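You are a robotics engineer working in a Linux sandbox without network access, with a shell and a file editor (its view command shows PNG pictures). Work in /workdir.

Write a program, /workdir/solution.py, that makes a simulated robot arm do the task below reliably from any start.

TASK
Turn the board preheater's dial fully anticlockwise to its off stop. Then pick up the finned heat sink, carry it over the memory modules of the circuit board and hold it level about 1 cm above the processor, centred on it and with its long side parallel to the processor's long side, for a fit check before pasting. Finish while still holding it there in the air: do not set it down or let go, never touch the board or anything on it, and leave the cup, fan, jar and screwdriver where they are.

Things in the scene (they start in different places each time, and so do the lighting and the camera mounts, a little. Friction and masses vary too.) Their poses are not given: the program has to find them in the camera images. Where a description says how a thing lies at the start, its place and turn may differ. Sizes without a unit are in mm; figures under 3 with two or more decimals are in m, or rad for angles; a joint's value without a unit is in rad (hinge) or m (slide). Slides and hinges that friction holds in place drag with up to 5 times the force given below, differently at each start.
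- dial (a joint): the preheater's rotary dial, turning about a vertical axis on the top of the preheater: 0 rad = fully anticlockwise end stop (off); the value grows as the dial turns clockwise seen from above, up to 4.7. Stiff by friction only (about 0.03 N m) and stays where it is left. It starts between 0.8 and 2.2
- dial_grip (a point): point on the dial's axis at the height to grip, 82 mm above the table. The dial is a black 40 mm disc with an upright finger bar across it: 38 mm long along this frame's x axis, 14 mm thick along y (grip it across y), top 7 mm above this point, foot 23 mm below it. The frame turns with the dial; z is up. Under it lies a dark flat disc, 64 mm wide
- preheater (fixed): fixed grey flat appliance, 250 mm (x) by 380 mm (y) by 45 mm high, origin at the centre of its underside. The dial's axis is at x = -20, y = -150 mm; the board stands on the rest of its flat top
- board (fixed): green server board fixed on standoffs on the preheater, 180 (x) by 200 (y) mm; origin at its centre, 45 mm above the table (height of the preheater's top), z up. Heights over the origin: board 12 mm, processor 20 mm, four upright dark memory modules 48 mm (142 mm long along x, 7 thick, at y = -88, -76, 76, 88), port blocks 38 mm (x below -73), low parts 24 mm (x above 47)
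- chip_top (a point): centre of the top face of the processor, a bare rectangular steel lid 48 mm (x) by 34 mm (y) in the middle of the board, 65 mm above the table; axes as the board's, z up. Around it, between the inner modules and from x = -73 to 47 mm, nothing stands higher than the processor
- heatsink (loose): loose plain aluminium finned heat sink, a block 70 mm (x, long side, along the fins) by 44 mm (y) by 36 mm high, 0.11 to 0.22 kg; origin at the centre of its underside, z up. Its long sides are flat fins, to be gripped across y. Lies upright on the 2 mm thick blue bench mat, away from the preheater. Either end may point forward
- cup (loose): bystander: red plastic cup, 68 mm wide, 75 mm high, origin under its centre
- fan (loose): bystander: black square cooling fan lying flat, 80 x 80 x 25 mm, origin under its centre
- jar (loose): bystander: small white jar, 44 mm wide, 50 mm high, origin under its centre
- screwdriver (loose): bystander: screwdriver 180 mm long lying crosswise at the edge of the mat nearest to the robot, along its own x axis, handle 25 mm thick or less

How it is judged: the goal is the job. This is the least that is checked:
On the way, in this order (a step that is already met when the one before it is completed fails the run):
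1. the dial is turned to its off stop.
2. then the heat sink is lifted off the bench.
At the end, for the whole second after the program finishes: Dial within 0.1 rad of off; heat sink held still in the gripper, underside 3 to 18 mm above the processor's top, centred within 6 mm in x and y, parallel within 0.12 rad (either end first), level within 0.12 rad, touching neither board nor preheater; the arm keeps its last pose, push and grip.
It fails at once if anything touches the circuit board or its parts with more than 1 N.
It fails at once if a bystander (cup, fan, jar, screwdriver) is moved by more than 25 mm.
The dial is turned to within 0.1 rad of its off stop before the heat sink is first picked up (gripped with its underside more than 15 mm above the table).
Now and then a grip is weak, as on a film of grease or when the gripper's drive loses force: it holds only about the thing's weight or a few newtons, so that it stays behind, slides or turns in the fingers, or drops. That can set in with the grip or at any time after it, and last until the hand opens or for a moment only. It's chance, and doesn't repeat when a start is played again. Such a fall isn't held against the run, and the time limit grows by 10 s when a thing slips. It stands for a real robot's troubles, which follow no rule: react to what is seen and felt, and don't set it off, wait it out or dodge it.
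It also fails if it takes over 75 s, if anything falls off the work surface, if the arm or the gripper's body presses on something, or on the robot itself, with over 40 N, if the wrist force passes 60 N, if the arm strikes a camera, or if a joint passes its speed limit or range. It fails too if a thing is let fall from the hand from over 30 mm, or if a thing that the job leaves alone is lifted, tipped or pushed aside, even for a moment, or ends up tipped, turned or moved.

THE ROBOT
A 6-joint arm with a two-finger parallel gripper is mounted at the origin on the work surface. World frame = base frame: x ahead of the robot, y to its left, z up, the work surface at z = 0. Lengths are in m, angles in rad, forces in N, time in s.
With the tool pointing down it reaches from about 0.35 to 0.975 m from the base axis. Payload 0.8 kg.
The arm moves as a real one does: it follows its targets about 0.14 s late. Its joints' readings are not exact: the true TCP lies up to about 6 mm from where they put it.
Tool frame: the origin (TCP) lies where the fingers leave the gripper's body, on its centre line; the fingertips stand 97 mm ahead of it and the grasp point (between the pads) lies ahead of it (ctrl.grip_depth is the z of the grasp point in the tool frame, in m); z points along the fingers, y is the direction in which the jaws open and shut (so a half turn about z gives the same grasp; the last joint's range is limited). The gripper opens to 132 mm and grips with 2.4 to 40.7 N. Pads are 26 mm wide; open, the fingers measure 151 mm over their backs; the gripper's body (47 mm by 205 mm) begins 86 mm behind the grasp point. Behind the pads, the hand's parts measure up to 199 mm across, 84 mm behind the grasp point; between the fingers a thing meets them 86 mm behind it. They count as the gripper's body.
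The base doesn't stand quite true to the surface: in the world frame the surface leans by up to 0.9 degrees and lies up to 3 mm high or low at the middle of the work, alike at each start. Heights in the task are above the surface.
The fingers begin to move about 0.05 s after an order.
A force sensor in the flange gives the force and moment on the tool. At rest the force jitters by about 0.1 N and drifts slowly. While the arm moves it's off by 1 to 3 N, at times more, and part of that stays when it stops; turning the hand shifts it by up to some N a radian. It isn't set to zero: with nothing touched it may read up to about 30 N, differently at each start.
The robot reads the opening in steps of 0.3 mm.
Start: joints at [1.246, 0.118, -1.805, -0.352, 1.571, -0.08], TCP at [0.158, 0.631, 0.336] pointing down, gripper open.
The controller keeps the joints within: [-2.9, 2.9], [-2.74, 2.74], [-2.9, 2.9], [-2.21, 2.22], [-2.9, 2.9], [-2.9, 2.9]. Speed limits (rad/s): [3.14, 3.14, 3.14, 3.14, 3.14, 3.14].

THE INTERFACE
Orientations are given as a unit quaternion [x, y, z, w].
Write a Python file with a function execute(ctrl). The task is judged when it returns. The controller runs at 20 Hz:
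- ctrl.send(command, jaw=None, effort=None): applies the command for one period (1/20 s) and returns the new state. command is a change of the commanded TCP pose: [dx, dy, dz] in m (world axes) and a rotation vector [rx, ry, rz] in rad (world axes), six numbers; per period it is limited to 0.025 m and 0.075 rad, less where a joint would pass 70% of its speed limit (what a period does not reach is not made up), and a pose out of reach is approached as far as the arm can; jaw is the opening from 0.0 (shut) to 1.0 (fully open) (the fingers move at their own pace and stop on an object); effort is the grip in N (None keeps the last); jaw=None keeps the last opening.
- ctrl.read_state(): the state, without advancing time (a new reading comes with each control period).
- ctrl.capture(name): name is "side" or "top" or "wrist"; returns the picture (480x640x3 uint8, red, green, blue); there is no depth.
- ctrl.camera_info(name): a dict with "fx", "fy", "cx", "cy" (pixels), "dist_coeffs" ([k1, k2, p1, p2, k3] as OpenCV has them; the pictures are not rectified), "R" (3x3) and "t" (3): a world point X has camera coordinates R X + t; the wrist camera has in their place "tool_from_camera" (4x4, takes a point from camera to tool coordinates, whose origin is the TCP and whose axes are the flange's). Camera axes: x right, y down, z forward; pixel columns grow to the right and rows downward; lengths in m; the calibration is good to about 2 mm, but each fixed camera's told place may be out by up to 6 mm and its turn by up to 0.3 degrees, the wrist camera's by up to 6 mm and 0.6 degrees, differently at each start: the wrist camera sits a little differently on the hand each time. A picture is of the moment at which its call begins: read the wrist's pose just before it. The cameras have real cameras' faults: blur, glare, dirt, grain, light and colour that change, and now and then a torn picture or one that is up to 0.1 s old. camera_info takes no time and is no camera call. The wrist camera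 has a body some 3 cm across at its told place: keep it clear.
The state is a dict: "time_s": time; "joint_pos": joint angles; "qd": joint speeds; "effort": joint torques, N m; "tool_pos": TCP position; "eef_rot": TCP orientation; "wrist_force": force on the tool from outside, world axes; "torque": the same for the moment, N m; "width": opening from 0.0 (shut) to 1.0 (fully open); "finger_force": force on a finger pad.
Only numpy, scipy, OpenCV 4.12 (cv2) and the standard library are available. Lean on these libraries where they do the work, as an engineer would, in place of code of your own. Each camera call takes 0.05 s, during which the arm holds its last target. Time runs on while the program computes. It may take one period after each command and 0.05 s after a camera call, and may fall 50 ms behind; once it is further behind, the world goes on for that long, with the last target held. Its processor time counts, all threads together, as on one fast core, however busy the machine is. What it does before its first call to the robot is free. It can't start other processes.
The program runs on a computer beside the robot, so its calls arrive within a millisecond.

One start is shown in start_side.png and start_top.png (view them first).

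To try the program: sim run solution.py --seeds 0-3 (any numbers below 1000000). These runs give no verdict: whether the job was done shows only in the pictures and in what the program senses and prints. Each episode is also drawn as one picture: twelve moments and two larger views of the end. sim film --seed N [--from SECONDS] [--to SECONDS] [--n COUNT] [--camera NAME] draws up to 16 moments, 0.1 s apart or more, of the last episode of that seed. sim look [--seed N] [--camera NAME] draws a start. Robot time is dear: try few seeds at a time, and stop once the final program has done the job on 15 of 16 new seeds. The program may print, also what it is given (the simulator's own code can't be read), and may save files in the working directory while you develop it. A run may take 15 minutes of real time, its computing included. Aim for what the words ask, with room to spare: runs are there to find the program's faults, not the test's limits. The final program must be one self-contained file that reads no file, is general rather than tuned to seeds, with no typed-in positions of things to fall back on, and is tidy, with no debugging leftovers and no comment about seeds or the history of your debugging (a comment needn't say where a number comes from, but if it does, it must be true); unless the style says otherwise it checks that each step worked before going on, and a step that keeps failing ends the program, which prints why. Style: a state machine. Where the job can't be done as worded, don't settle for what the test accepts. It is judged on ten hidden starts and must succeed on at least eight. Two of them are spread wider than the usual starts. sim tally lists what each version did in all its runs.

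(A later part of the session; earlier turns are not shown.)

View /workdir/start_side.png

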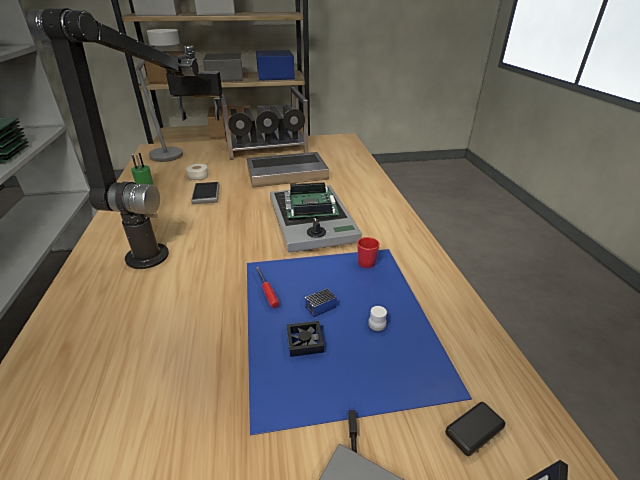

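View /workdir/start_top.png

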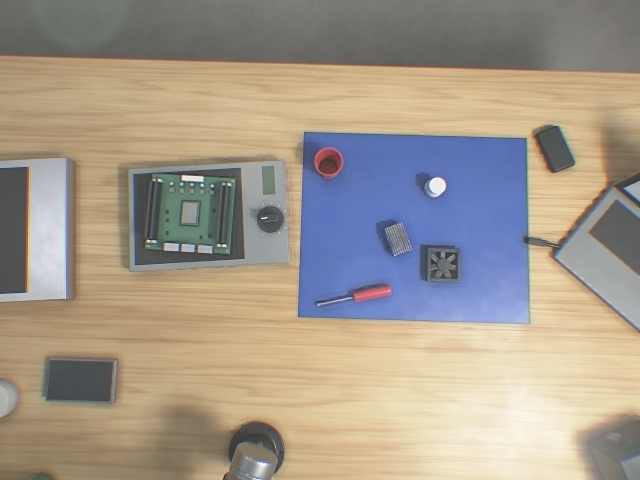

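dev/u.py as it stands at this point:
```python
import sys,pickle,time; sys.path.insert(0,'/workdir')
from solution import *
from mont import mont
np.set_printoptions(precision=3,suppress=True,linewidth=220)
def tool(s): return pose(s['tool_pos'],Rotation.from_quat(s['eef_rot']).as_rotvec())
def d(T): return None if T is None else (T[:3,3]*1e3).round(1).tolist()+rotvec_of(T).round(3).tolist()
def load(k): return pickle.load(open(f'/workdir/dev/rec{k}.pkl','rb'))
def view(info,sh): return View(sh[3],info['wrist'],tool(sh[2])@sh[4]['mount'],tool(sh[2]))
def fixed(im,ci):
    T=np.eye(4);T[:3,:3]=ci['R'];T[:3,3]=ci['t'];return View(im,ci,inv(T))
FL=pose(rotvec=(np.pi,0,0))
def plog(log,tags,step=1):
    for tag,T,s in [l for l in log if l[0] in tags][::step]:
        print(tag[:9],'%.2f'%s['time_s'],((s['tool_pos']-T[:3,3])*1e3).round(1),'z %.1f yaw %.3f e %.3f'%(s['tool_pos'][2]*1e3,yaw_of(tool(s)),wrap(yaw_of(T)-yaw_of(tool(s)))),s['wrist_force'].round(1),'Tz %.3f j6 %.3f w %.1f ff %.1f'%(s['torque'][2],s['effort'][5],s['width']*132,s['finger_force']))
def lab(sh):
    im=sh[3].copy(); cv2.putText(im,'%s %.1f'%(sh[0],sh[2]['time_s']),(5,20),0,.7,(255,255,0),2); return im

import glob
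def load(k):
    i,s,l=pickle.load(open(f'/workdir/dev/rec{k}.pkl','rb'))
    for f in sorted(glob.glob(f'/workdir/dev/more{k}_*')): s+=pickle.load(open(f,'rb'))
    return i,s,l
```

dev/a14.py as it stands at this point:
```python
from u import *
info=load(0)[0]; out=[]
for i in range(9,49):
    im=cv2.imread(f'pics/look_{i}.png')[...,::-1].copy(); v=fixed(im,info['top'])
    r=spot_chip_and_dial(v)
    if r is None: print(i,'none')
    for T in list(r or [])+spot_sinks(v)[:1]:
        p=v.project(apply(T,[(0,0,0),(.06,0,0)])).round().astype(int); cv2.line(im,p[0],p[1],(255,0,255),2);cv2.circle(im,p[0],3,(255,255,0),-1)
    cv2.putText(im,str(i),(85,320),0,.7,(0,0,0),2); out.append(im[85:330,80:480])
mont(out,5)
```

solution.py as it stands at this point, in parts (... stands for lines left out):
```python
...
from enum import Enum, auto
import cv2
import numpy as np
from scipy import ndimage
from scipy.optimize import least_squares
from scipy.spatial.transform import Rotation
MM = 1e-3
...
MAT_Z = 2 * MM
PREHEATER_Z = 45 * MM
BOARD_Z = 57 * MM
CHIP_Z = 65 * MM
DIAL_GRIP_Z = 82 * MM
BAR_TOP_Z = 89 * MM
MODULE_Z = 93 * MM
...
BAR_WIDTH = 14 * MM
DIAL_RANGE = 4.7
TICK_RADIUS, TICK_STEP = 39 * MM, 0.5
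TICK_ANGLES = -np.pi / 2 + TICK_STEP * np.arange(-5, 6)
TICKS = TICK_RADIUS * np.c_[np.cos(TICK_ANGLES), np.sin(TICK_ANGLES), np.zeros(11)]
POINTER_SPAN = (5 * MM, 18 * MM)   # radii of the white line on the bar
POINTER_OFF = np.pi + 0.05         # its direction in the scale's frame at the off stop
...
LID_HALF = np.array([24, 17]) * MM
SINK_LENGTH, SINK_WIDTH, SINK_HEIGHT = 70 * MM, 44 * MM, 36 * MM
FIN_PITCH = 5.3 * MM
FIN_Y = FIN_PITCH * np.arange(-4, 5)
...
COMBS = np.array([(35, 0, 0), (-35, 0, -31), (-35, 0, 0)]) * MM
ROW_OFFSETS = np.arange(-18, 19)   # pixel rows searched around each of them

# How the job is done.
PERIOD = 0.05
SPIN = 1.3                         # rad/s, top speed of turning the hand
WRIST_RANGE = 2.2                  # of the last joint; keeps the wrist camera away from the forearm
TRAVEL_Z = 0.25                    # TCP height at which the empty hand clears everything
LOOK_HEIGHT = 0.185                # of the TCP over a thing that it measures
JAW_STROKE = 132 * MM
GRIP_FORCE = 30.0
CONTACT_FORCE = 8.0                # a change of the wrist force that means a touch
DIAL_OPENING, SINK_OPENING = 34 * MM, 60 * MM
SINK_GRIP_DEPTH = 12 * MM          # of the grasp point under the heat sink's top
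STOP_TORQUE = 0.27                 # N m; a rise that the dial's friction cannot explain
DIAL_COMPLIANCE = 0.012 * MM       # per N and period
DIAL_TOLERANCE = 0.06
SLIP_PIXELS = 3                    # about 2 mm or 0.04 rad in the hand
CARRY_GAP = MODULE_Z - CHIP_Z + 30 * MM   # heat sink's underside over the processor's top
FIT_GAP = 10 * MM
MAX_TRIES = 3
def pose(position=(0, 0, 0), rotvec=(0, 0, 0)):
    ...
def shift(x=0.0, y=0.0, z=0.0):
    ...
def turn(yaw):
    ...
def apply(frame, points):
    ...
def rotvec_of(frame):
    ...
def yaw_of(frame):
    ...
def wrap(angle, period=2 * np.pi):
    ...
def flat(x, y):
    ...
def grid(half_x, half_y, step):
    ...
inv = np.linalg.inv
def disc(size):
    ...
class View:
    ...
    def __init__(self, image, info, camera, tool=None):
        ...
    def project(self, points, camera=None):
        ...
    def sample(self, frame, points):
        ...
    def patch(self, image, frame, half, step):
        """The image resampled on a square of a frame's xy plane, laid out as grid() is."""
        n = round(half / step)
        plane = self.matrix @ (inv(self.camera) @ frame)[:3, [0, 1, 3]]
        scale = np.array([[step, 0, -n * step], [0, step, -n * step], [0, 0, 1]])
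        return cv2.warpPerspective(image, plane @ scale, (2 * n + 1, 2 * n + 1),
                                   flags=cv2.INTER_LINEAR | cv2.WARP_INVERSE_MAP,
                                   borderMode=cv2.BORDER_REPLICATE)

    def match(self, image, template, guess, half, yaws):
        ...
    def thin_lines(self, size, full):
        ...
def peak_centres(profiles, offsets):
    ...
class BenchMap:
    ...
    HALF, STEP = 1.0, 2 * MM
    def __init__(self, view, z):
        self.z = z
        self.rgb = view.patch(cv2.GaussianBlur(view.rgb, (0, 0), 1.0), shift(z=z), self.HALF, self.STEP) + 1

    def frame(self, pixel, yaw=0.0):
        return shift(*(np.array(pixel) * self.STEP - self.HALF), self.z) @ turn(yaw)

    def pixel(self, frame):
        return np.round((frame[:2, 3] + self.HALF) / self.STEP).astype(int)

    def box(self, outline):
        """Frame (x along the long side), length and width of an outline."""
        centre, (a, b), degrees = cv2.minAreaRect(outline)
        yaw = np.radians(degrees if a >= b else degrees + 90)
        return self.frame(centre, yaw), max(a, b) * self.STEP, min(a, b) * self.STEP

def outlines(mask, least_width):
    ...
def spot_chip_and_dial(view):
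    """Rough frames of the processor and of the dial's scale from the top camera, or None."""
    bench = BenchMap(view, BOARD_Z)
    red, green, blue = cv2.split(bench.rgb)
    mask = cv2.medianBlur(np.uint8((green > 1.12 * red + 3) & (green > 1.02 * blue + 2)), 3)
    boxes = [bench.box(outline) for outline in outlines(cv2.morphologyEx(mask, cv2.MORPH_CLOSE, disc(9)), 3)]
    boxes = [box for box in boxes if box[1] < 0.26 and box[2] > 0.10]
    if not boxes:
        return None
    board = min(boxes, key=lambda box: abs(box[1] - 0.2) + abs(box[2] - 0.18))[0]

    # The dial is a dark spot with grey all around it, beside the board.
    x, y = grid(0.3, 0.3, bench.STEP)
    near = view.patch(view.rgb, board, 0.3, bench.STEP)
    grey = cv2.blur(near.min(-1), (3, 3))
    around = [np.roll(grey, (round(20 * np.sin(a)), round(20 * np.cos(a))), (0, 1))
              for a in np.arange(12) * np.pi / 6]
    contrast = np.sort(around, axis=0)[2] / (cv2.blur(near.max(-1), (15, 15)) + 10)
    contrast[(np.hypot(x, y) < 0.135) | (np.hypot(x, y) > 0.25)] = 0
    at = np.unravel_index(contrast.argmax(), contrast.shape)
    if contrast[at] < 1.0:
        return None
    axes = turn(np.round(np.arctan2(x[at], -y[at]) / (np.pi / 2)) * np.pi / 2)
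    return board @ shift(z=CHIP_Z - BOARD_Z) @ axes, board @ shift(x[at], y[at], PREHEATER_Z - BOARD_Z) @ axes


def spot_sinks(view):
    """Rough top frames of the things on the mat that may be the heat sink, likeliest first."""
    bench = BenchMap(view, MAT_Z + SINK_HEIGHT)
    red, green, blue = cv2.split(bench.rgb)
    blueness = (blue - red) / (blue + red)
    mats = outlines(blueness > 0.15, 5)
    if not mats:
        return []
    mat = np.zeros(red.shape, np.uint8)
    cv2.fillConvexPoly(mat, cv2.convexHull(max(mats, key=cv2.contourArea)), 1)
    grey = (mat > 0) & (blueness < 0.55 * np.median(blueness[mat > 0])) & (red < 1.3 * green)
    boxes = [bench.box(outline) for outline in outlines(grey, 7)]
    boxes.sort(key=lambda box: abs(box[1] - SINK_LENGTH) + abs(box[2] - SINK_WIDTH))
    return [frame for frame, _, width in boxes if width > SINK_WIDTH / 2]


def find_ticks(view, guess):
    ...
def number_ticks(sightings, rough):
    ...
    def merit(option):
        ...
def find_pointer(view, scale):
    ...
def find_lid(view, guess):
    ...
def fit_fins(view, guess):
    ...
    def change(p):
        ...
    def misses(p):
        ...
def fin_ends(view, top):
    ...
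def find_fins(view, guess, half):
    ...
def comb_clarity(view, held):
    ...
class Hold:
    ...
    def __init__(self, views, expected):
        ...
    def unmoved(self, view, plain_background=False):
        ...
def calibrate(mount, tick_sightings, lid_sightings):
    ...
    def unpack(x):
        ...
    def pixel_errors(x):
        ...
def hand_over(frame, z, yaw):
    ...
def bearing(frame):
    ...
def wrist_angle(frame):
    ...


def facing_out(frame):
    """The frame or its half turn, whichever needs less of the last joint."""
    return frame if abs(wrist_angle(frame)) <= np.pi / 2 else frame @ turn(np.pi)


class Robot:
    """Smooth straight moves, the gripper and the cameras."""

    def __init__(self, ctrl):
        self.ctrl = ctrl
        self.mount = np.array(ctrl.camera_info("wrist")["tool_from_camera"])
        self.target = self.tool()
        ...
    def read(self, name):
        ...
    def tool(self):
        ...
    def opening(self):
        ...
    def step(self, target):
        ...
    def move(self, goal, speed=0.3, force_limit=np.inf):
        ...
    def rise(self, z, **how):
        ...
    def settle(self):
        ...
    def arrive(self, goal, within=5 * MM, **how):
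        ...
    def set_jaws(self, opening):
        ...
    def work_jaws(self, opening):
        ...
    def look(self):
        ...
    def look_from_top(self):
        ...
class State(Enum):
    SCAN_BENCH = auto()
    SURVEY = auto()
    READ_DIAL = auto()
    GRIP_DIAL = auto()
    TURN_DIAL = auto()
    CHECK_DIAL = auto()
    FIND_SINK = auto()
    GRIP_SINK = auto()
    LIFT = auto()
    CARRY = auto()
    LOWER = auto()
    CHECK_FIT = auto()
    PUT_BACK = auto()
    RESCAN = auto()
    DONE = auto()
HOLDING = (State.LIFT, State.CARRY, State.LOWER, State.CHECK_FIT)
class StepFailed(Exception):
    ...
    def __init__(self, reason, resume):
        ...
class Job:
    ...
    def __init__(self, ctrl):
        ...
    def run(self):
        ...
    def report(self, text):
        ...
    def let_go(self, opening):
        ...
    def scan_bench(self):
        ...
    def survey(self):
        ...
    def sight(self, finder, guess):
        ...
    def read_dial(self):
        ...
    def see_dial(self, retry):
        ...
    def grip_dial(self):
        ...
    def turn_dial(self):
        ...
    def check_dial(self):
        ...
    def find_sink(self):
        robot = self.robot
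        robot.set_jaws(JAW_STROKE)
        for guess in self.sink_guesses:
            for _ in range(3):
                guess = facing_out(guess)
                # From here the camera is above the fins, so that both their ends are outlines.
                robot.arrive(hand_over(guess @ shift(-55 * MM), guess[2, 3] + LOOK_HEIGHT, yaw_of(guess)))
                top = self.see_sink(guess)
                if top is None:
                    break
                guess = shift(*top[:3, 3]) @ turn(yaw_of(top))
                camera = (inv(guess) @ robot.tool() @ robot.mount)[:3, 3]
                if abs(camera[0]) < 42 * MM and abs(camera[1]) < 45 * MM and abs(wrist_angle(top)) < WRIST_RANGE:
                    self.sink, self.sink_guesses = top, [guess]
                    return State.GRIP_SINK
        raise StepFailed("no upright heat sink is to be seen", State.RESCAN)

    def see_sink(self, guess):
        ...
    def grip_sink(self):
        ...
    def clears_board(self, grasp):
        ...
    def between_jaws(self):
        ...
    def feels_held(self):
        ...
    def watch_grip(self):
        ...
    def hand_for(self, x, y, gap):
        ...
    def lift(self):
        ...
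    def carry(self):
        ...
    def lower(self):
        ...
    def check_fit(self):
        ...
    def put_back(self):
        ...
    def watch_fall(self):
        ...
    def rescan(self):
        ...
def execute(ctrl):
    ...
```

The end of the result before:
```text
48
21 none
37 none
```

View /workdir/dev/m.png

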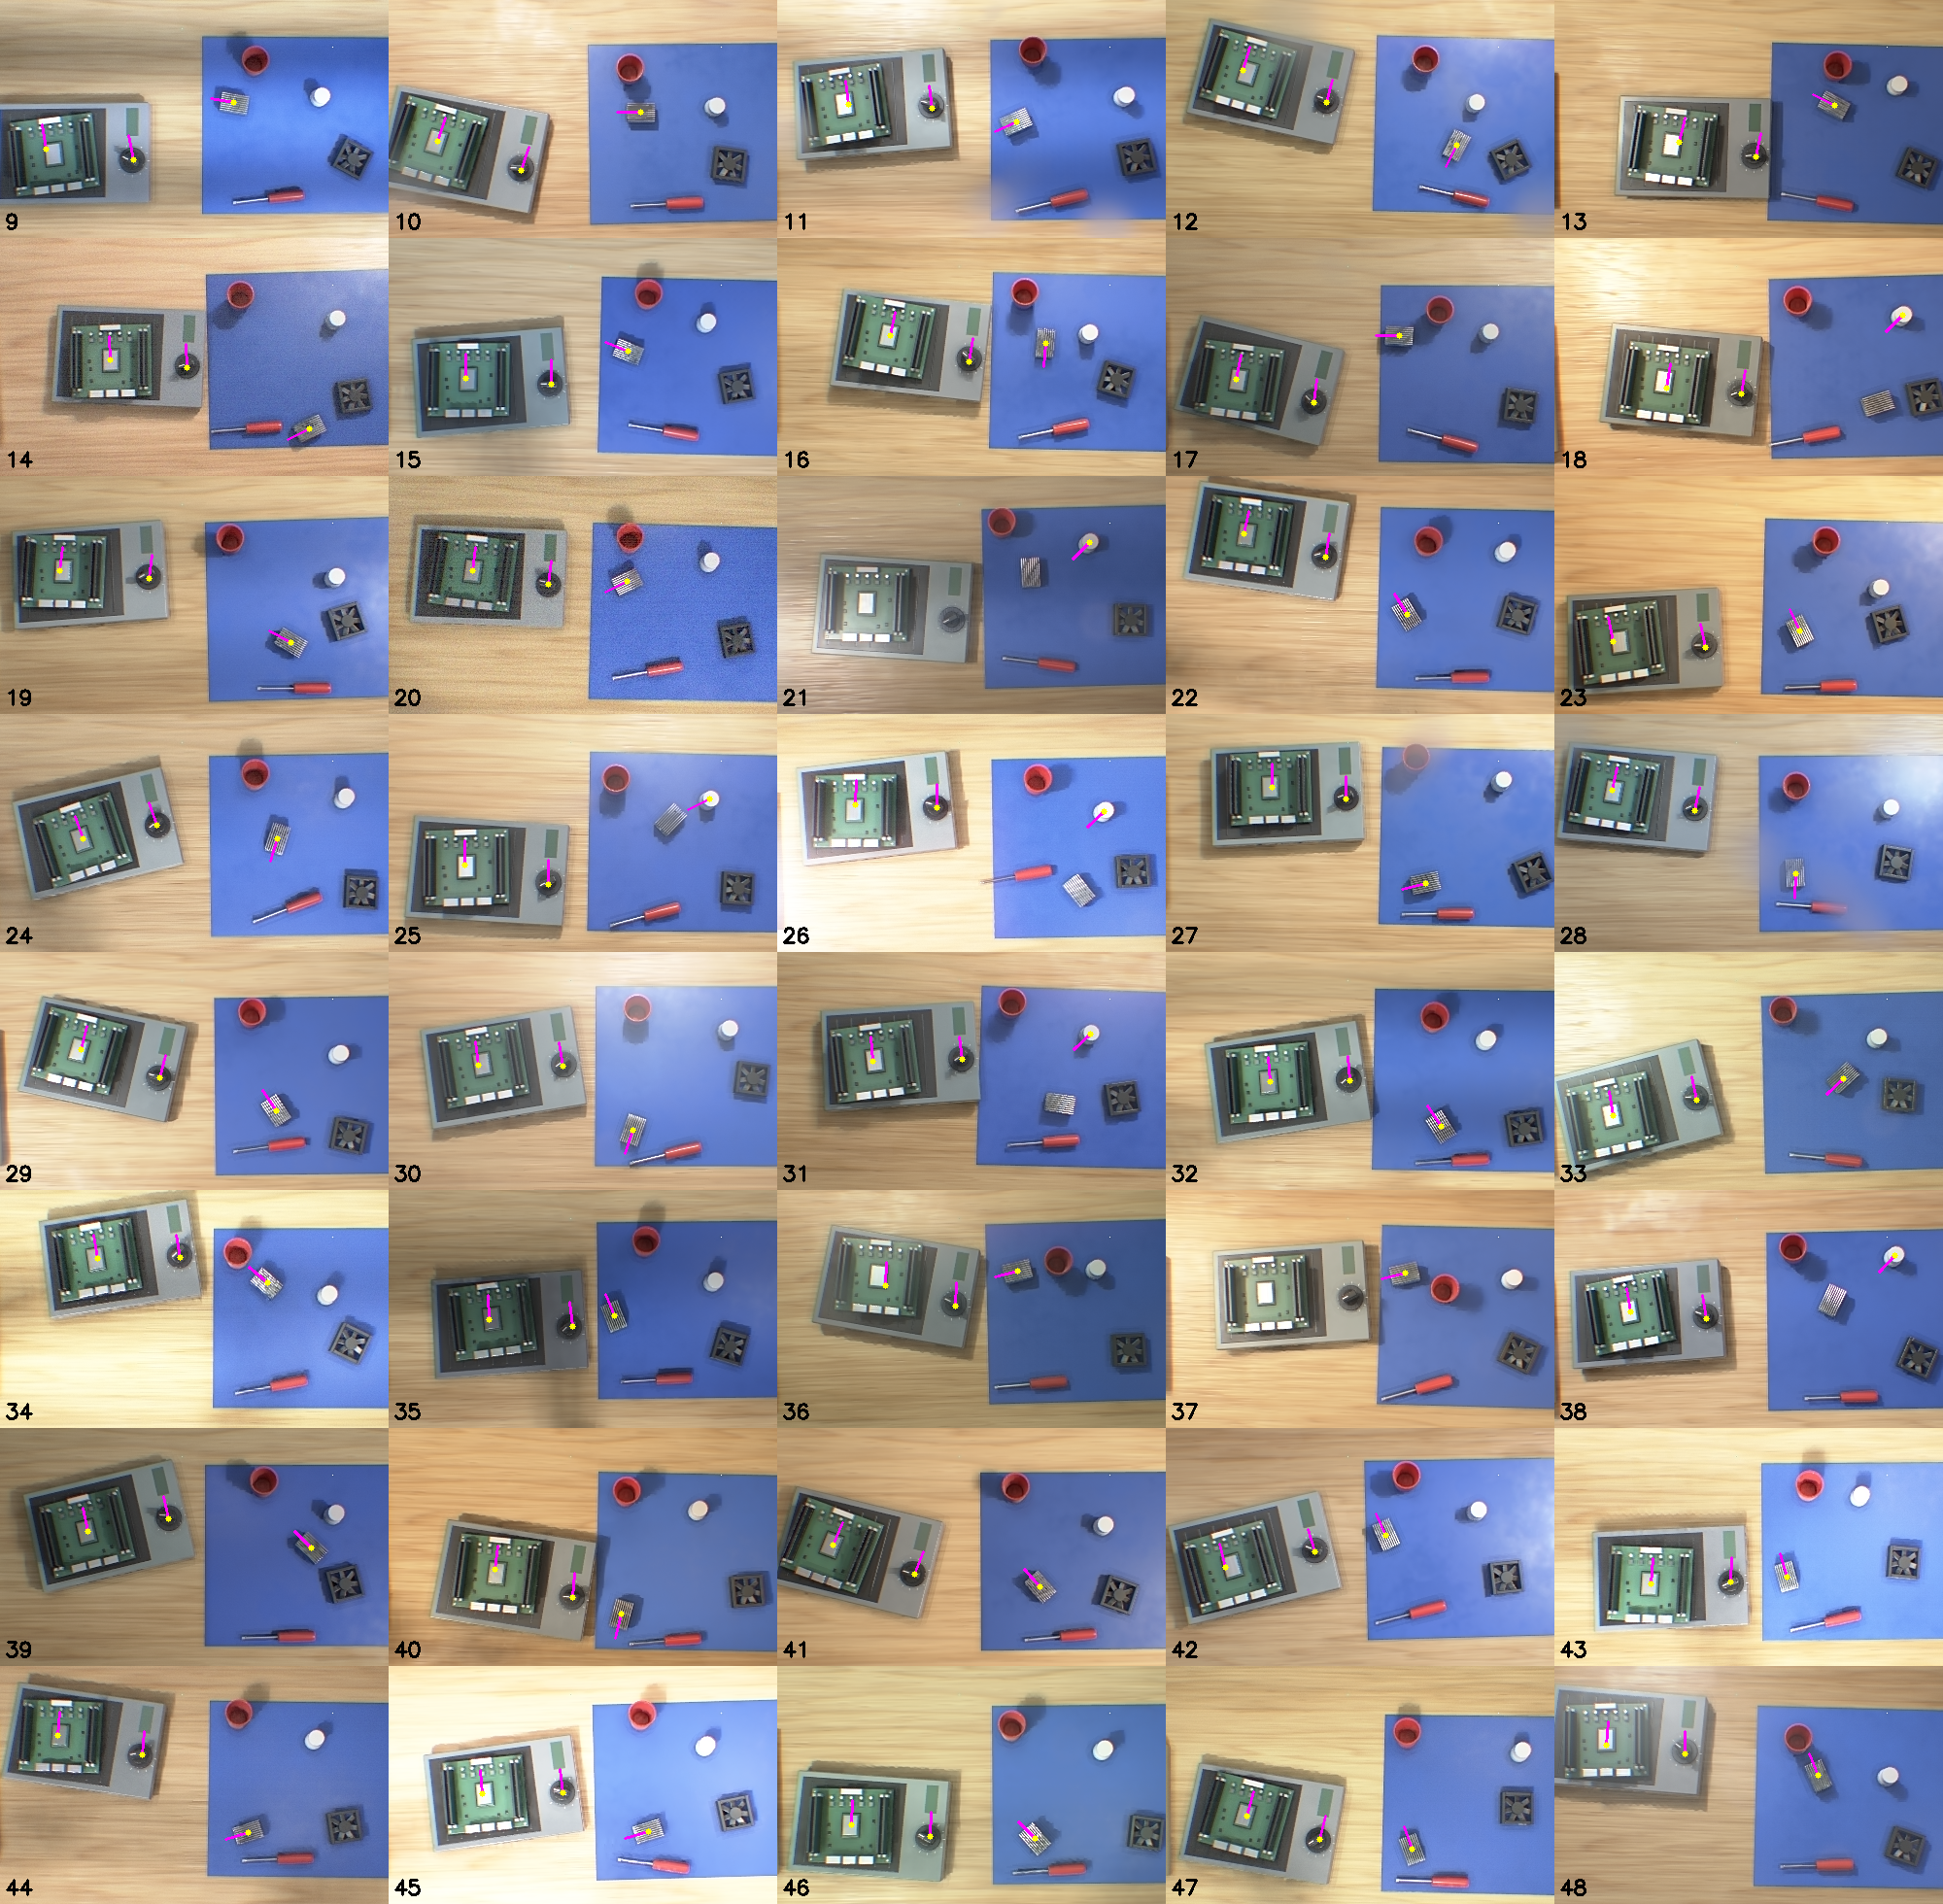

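```bash
cd /workdir; python3 - <<'E'
s=open('solution.py').read()
a=s.index("    mask = cv2.medianBlur(np.uint8((green"); b=s.index("    # The dial is a dark spot")
s=s[:a]+'''    # Glare can all but bleach the board, so take the greenest place of its size, however pale.
    greenness = green - np.maximum(0.7 * red + 0.3 * blue, 0.2 * red + 0.8 * blue)
    _, most, _, centre = cv2.minMaxLoc(cv2.blur(cv2.blur(np.clip(greenness, 0, 12), (85, 85)), (31, 31)))
    if most < 0.5:
        return None

    # Its edges and memory modules give its axes, up to a quarter turn.
    patch = np.sqrt(view.patch(view.red, bench.frame(centre), 0.11, bench.STEP))
    slope = ndimage.gaussian_filter(patch, 1.5, (0, 1)) + 1j * ndimage.gaussian_filter(patch, 1.5, (1, 0))
    board = bench.frame(centre, np.angle(np.sum(abs(slope) * np.exp(4j * np.angle(slope)))) / 4)

'''+s[b:]
for a,b in [('''    def pixel(self, frame):
        return np.round((frame[:2, 3] + self.HALF) / self.STEP).astype(int)

''',''),
("    boxes.sort(key=lambda box: abs(box[1] - SINK_LENGTH) + abs(box[2] - SINK_WIDTH))","    fringe = 10 * MM   # its sides and blur add to its outline\n    boxes.sort(key=lambda box: abs(box[1] - fringe - SINK_LENGTH) + abs(box[2] - fringe - SINK_WIDTH))"),
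("34 * MM, 60 * MM","34 * MM, 56 * MM"),
("TRAVEL_Z = 0.25 ","INNER_REACH = 0.36\nTRAVEL_Z = 0.25 "),
('''                # From here the camera is above the fins, so that both their ends are outlines.
                robot.arrive(hand_over(guess @ shift(-55 * MM), guess[2, 3] + LOOK_HEIGHT, yaw_of(guess)))
''','''                robot.arrive(hand_to_see_fins(guess))
'''),
("class Robot:",'''def hand_to_see_fins(top):
    """Pose of the hand with the camera above the heat sink, where both ends of the fins are outlines."""
    aligned, sideways = (hand_over(top, top[2, 3] + LOOK_HEIGHT, yaw) @ shift(-55 * MM)
                         for yaw in (yaw_of(top), bearing(top) - np.copysign(np.pi / 2, wrist_angle(top))))
    return aligned if np.hypot(*aligned[:2, 3]) >= INNER_REACH else sideways


class Robot:'''),
]:
    assert a in s,a; s=s.replace(a,b)
open('solution.py','w').write(s)
E
sed -i 's/range(9,49)/range(1,49)/; s/mont(out,5)/mont(out,6)/' dev/a14.py; python3 dev/a14.py
```

View /workdir/dev/m.png

```text
3 none
9 none
15 none
31 none
37 none
```

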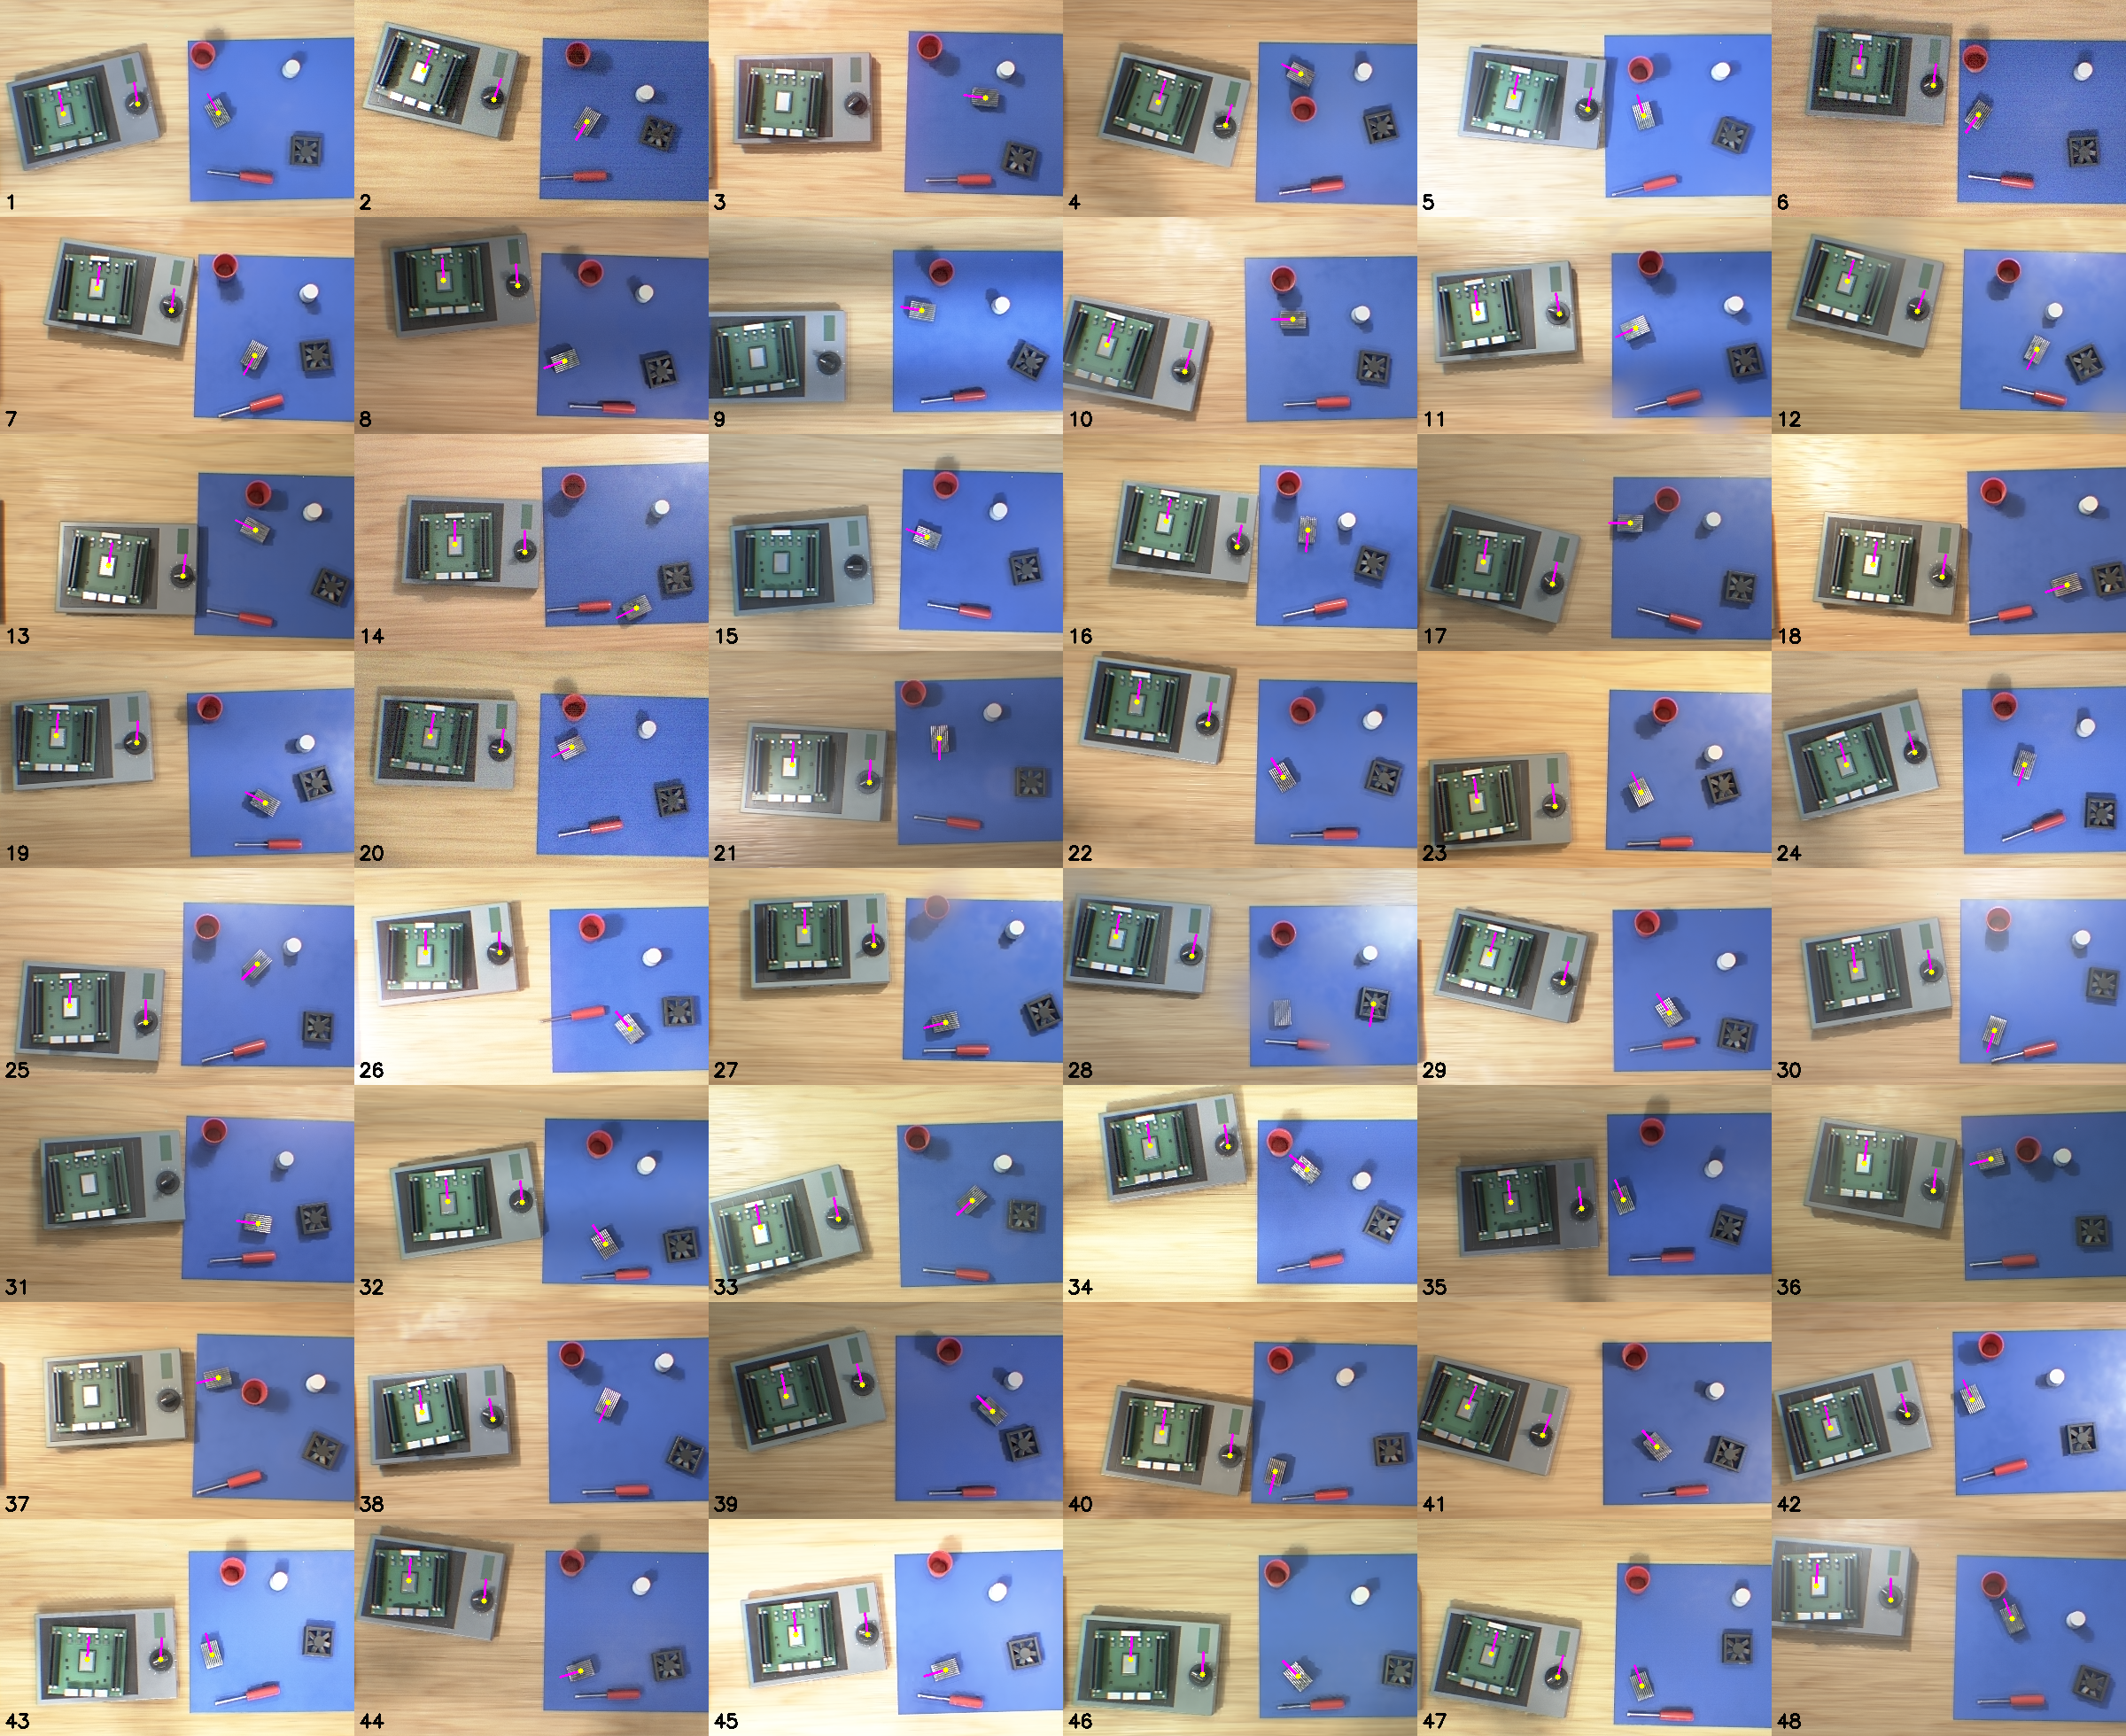

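```bash
cd /workdir; python3 - <<'E'
s=open('solution.py').read()
a=""" | cv2.WARP_INVERSE_MAP,
                                   borderMode=cv2.BORDER_REPLICATE)"""
assert a in s; open('solution.py','w').write(s.replace(a," | cv2.WARP_INVERSE_MAP)"))
E
cat > dev/a15.py <<'E'
from u import *
info=load(0)[0]; out=[]
for i in range(1,49):
    im=cv2.imread(f'pics/look_{i}.png')[...,::-1].copy(); v=fixed(im,info['top']); b=BenchMap(v,BOARD_Z); r,g,bl=cv2.split(b.rgb)
    m=cv2.blur(cv2.blur(np.clip(g-np.maximum(.7*r+.3*bl,.2*r+.8*bl),0,12),(85,85)),(31,31)); _,a,_,c=cv2.minMaxLoc(m); cv2.circle(m,c,150,0,-1)
    R=spot_chip_and_dial(v); print(i,'%.1f/%.1f'%(a,m.max()),R and ((inv(R[0])@R[1])[:2,3]*1e3).round(),end=' | ')
    if i in(3,9,15,21,31,37):
        for T in R or []:
            p=v.project(apply(T,[(0,0,0),(.06,0,0)])).round().astype(int); cv2.line(im,p[0],p[1],(255,0,255),2);cv2.circle(im,p[0],3,(255,255,0),-1)
        out.append(im)
mont(out)
E
python3 dev/a15.py
```

View /workdir/dev/m.png

```text
1 7.7/2.3 [ -12. -200.] | 2 6.1/0.8 [ -14. -202.] | 3 6.5/2.1 [   2. -196.] | 4 7.9/1.3 [  -8. -192.] | 5 6.8/0.6 [   6. -202.] | 6 7.5/1.0 [ -24. -206.] | 7 7.9/1.6 [ -36. -208.] | 8 7.6/2.4 [ -28. -200.] | 9 5.6/0.7 [ -44. -192.] | 10 8.2/0.9 [ -14. -218.] | 11 7.3/0.8 [ -36. -214.] | 12 8.0/2.0 [ -22. -206.] | 13 7.4/0.6 [  -6. -200.] | 14 7.4/0.7 [ -24. -188.] | 15 6.3/1.6 [ -18. -208.] | 16 8.9/2.0 [ -32. -202.] | 17 7.4/1.0 [ -30. -192.] | 18 7.9/3.4 [  -8. -188.] | 19 7.0/0.6 [ -14. -216.] | 20 7.3/0.7 [ -16. -192.] | 21 5.3/1.9 [ -40. -208.] | 22 8.0/1.6 [ -28. -200.] | 23 7.8/2.0 [ -42. -202.] | 24 7.6/0.5 [ -22. -184.] | 25 7.4/1.0 [ -48. -202.] | 26 7.3/1.8 [  -4. -198.] | 27 8.7/1.9 [ -42. -186.] | 28 6.6/0.6 [ -16. -212.] | 29 7.8/0.7 [ -26. -210.] | 30 7.3/0.8 [ -38. -200.] | 31 7.8/1.2 [ -26. -210.] | 32 9.1/1.9 [ -20. -198.] | 33 8.7/6.2 [ -24. -206.] | 34 8.5/7.4 [ -32. -208.] | 35 7.1/1.4 [ -40. -188.] | 36 9.2/4.1 [ -56. -194.] | 37 7.1/1.2 [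 -34. -200.] | 38 7.7/0.5 [ -52. -182.] | 39 7.4/1.1 [ -16. -206.] | 40 8.8/0.5 [ -42. -188.] | 41 8.0/0.6 [  -6. -214.] | 42 7.3/1.0 [ -22. -204.] | 43 9.3/5.7 [   6. -194.] | 44 8.0/1.6 [ -38. -206.] | 45 8.5/5.3 [ -20. -190.] | 46 10.2/7.6 [ -36. -192.] | 47 8.6/4.4 [ -16. -186.] | 48 5.7/0.8 [ -40. -198.] |
```

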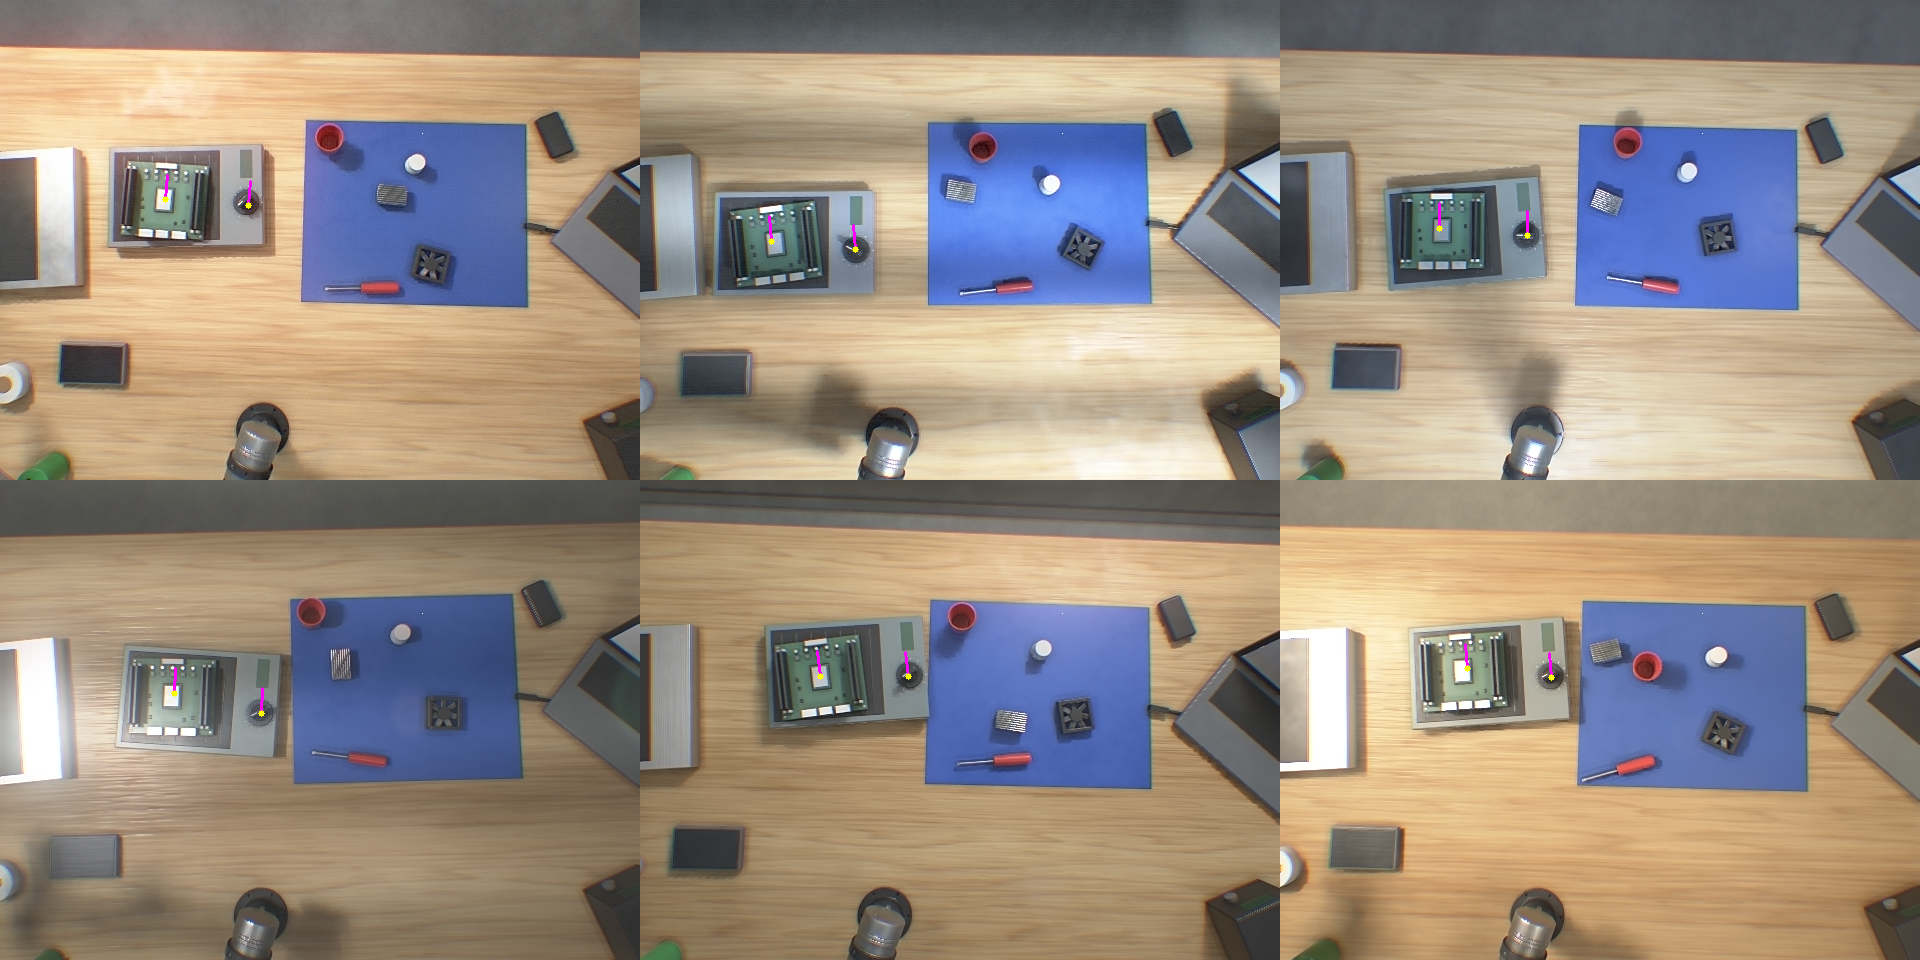

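```bash
cd /workdir; python3 - <<'E'
s=open('solution.py').read()
for a,b in [("    _, most, _, centre","    greenness -= max(0, np.percentile(greenness[green > 10], 75))   # the light's own cast\n    _, most, _, centre"),("np.hypot(x, y) > 0.25","np.hypot(x, y) > 0.26")]:
    assert a in s; s=s.replace(a,b)
open('solution.py','w').write(s)
t=open('dev/a15.py').read().replace("    m=cv2.blur(cv2.blur(np.clip(g-np.maximum(.7*r+.3*bl,.2*r+.8*bl),","    G=g-np.maximum(.7*r+.3*bl,.2*r+.8*bl); G-=max(0,np.percentile(G[g>10],75)); m=cv2.blur(cv2.blur(np.clip(G,")
open('dev/a15.py','w').write(t)
E
python3 dev/a15.py; echo; cat solution.py dev/tail.py > dev/run.py; for s in 32 51 45 25; do sim run dev/run.py --seeds $s; done; python3 dev/a12.py 12 13 14 15 16
```

```text
1 7.7/2.3 [ -12. -200.] | 2 6.1/0.8 [ -14. -202.] | 3 6.5/2.1 [   2. -196.] | 4 7.9/1.3 [  -8. -192.] | 5 6.8/0.6 [   6. -202.] | 6 7.5/1.0 [ -24. -206.] | 7 7.9/1.6 [ -36. -208.] | 8 7.6/2.4 [ -28. -200.] | 9 5.6/0.7 [ -44. -192.] | 10 8.2/0.9 [ -14. -218.] | 11 7.3/0.8 [ -36. -214.] | 12 8.0/2.0 [ -22. -206.] | 13 7.4/0.6 [  -6. -200.] | 14 7.4/0.7 [ -24. -188.] | 15 6.3/1.6 [ -18. -208.] | 16 8.9/2.0 [ -32. -202.] | 17 7.4/1.0 [ -30. -192.] | 18 7.9/3.4 [  -8. -188.] | 19 7.0/0.6 [ -14. -216.] | 20 7.3/0.7 [ -16. -192.] | 21 5.3/1.9 [ -40. -208.] | 22 8.0/1.6 [ -28. -200.] | 23 7.8/2.0 [ -42. -202.] | 24 7.6/0.5 [ -22. -184.] | 25 7.4/1.0 [ -48. -202.] | 26 7.3/1.5 [  -4. -198.] | 27 8.7/1.9 [ -42. -186.] | 28 6.6/0.6 [ -16. -212.] | 29 7.8/0.7 [ -26. -210.] | 30 7.3/0.8 [ -38. -200.] | 31 7.8/1.2 [ -26. -210.] | 32 9.1/1.9 [ -20. -198.] | 33 7.1/2.4 [ -16. -212.] | 34 7.1/1.7 [ -32. -212.] | 35 7.1/1.4 [ -40. -188.] | 36 9.2/4.0 [ -56. -194.] | 37 7.1/1.2 [ -34. -200.] | 38 7.7/0.5 [ -52. -182.] | 39 7.4/1.1 [ -16. -206.] | 40 8.8/0.5 [ -42. -188.] | 41 8.0/0.6 [  -6. -214.] | 42 7.3/1.0 [ -22. -204.] | 43 8.5/2.2 [   6. -196.] | 44 8.0/1.6 [ -38. -206.] | 45 7.6/1.4 [ -20. -192.] | 46 8.4/4.0 [ -30. -194.]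 | 47 8.0/3.0 [ -16. -188.] | 48 5.7/0.8 [ -40. -198.] | 
seed 32: ran (35.42 s, 0.72 s of it while the program computed)
  peaks (forces smoothed over 0.04 s; joint_speed as a share of its limit): {'wrist_N': 5.13, 'joint_speed': 0.7}
  printed:
    [ 20.4 s] dial turned from 1.04 to -0.02 rad, stop felt
    [ 33.9 s] heat sink 10.4 mm over the processor, 1.0 mm off centre, 0.003 rad askew
    rec 13
seed 32 drawn, picture: /workdir/pics/film_17_32.png
1 run
seed 51: ran (34.39 s, 0.69 s of it while the program computed)
  peaks (forces smoothed over 0.04 s; joint_speed as a share of its limit): {'wrist_N': 3.25, 'joint_speed': 0.68}
  printed:
    [ 19.6 s] dial turned from 1.49 to -0.02 rad, stop felt
    [ 32.9 s] heat sink 10.4 mm over the processor, 0.7 mm off centre, 0.002 rad askew
    rec 14
seed 51 drawn, picture: /workdir/pics/film_18_51.png
1 run
seed 45: ran (39.27 s, 0.62 s of it while the program computed)
  peaks (forces smoothed over 0.04 s; joint_speed as a share of its limit): {'wrist_N': 8.77, 'joint_speed': 0.69}
  printed:
    [ 21.9 s] dial turned from 0.96 to 0.01 rad, stop felt
    [ 37.7 s] heat sink 9.8 mm over the processor, 0.2 mm off centre, 0.000 rad askew
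    rec 15
seed 45 drawn, picture: /workdir/pics/film_19_45.png
1 run
seed 25: ran (35.17 s, 0.57 s of it while the program computed)
  peaks (forces smoothed over 0.04 s; joint_speed as a share of its limit): {'wrist_N': 3.54, 'joint_speed': 0.64}
  printed:
    [ 19.4 s] dial turned from 1.23 to -0.03 rad, stop felt
    [ 33.7 s] heat sink 10.3 mm over the processor, 1.1 mm off centre, 0.003 rad askew
    rec 16
seed 25 drawn, picture: /workdir/pics/film_20_25.png
1 run
12 board dx dy dheight [ 0.7 -0.1  0.2] in-hand y,z by fins [-0.6  0.1] x 1.2 sink tilt 0.004 pics [10, 3, 3, 4] lowest -0.0
13 board dx dy dheight [ 0.4 -0.3 -0.1] in-hand y,z by fins None x 0.4 sink tilt 0.004 pics [10, 3, 3, 3] lowest -0.0
14 board dx dy dheight [ 0.4 -0.2 -0.3] in-hand y,z by fins [-0.2  0. ] x -0.3 sink tilt 0.019 pics [10, 3, 3, 3] lowest -0.1
15 board dx dy dheight [ 0.5  0.  -0.2] in-hand y,z by fins None x 0.5 sink tilt 0.012 pics [10, 3, 3, 2] lowest -0.3
16 board dx dy dheight [-0.  -0.4  0.1] in-hand y,z by fins [-0.6  0. ] x -0.6 sink tilt 0.001 pics [10, 3, 3, 2] lowest -0.0
```

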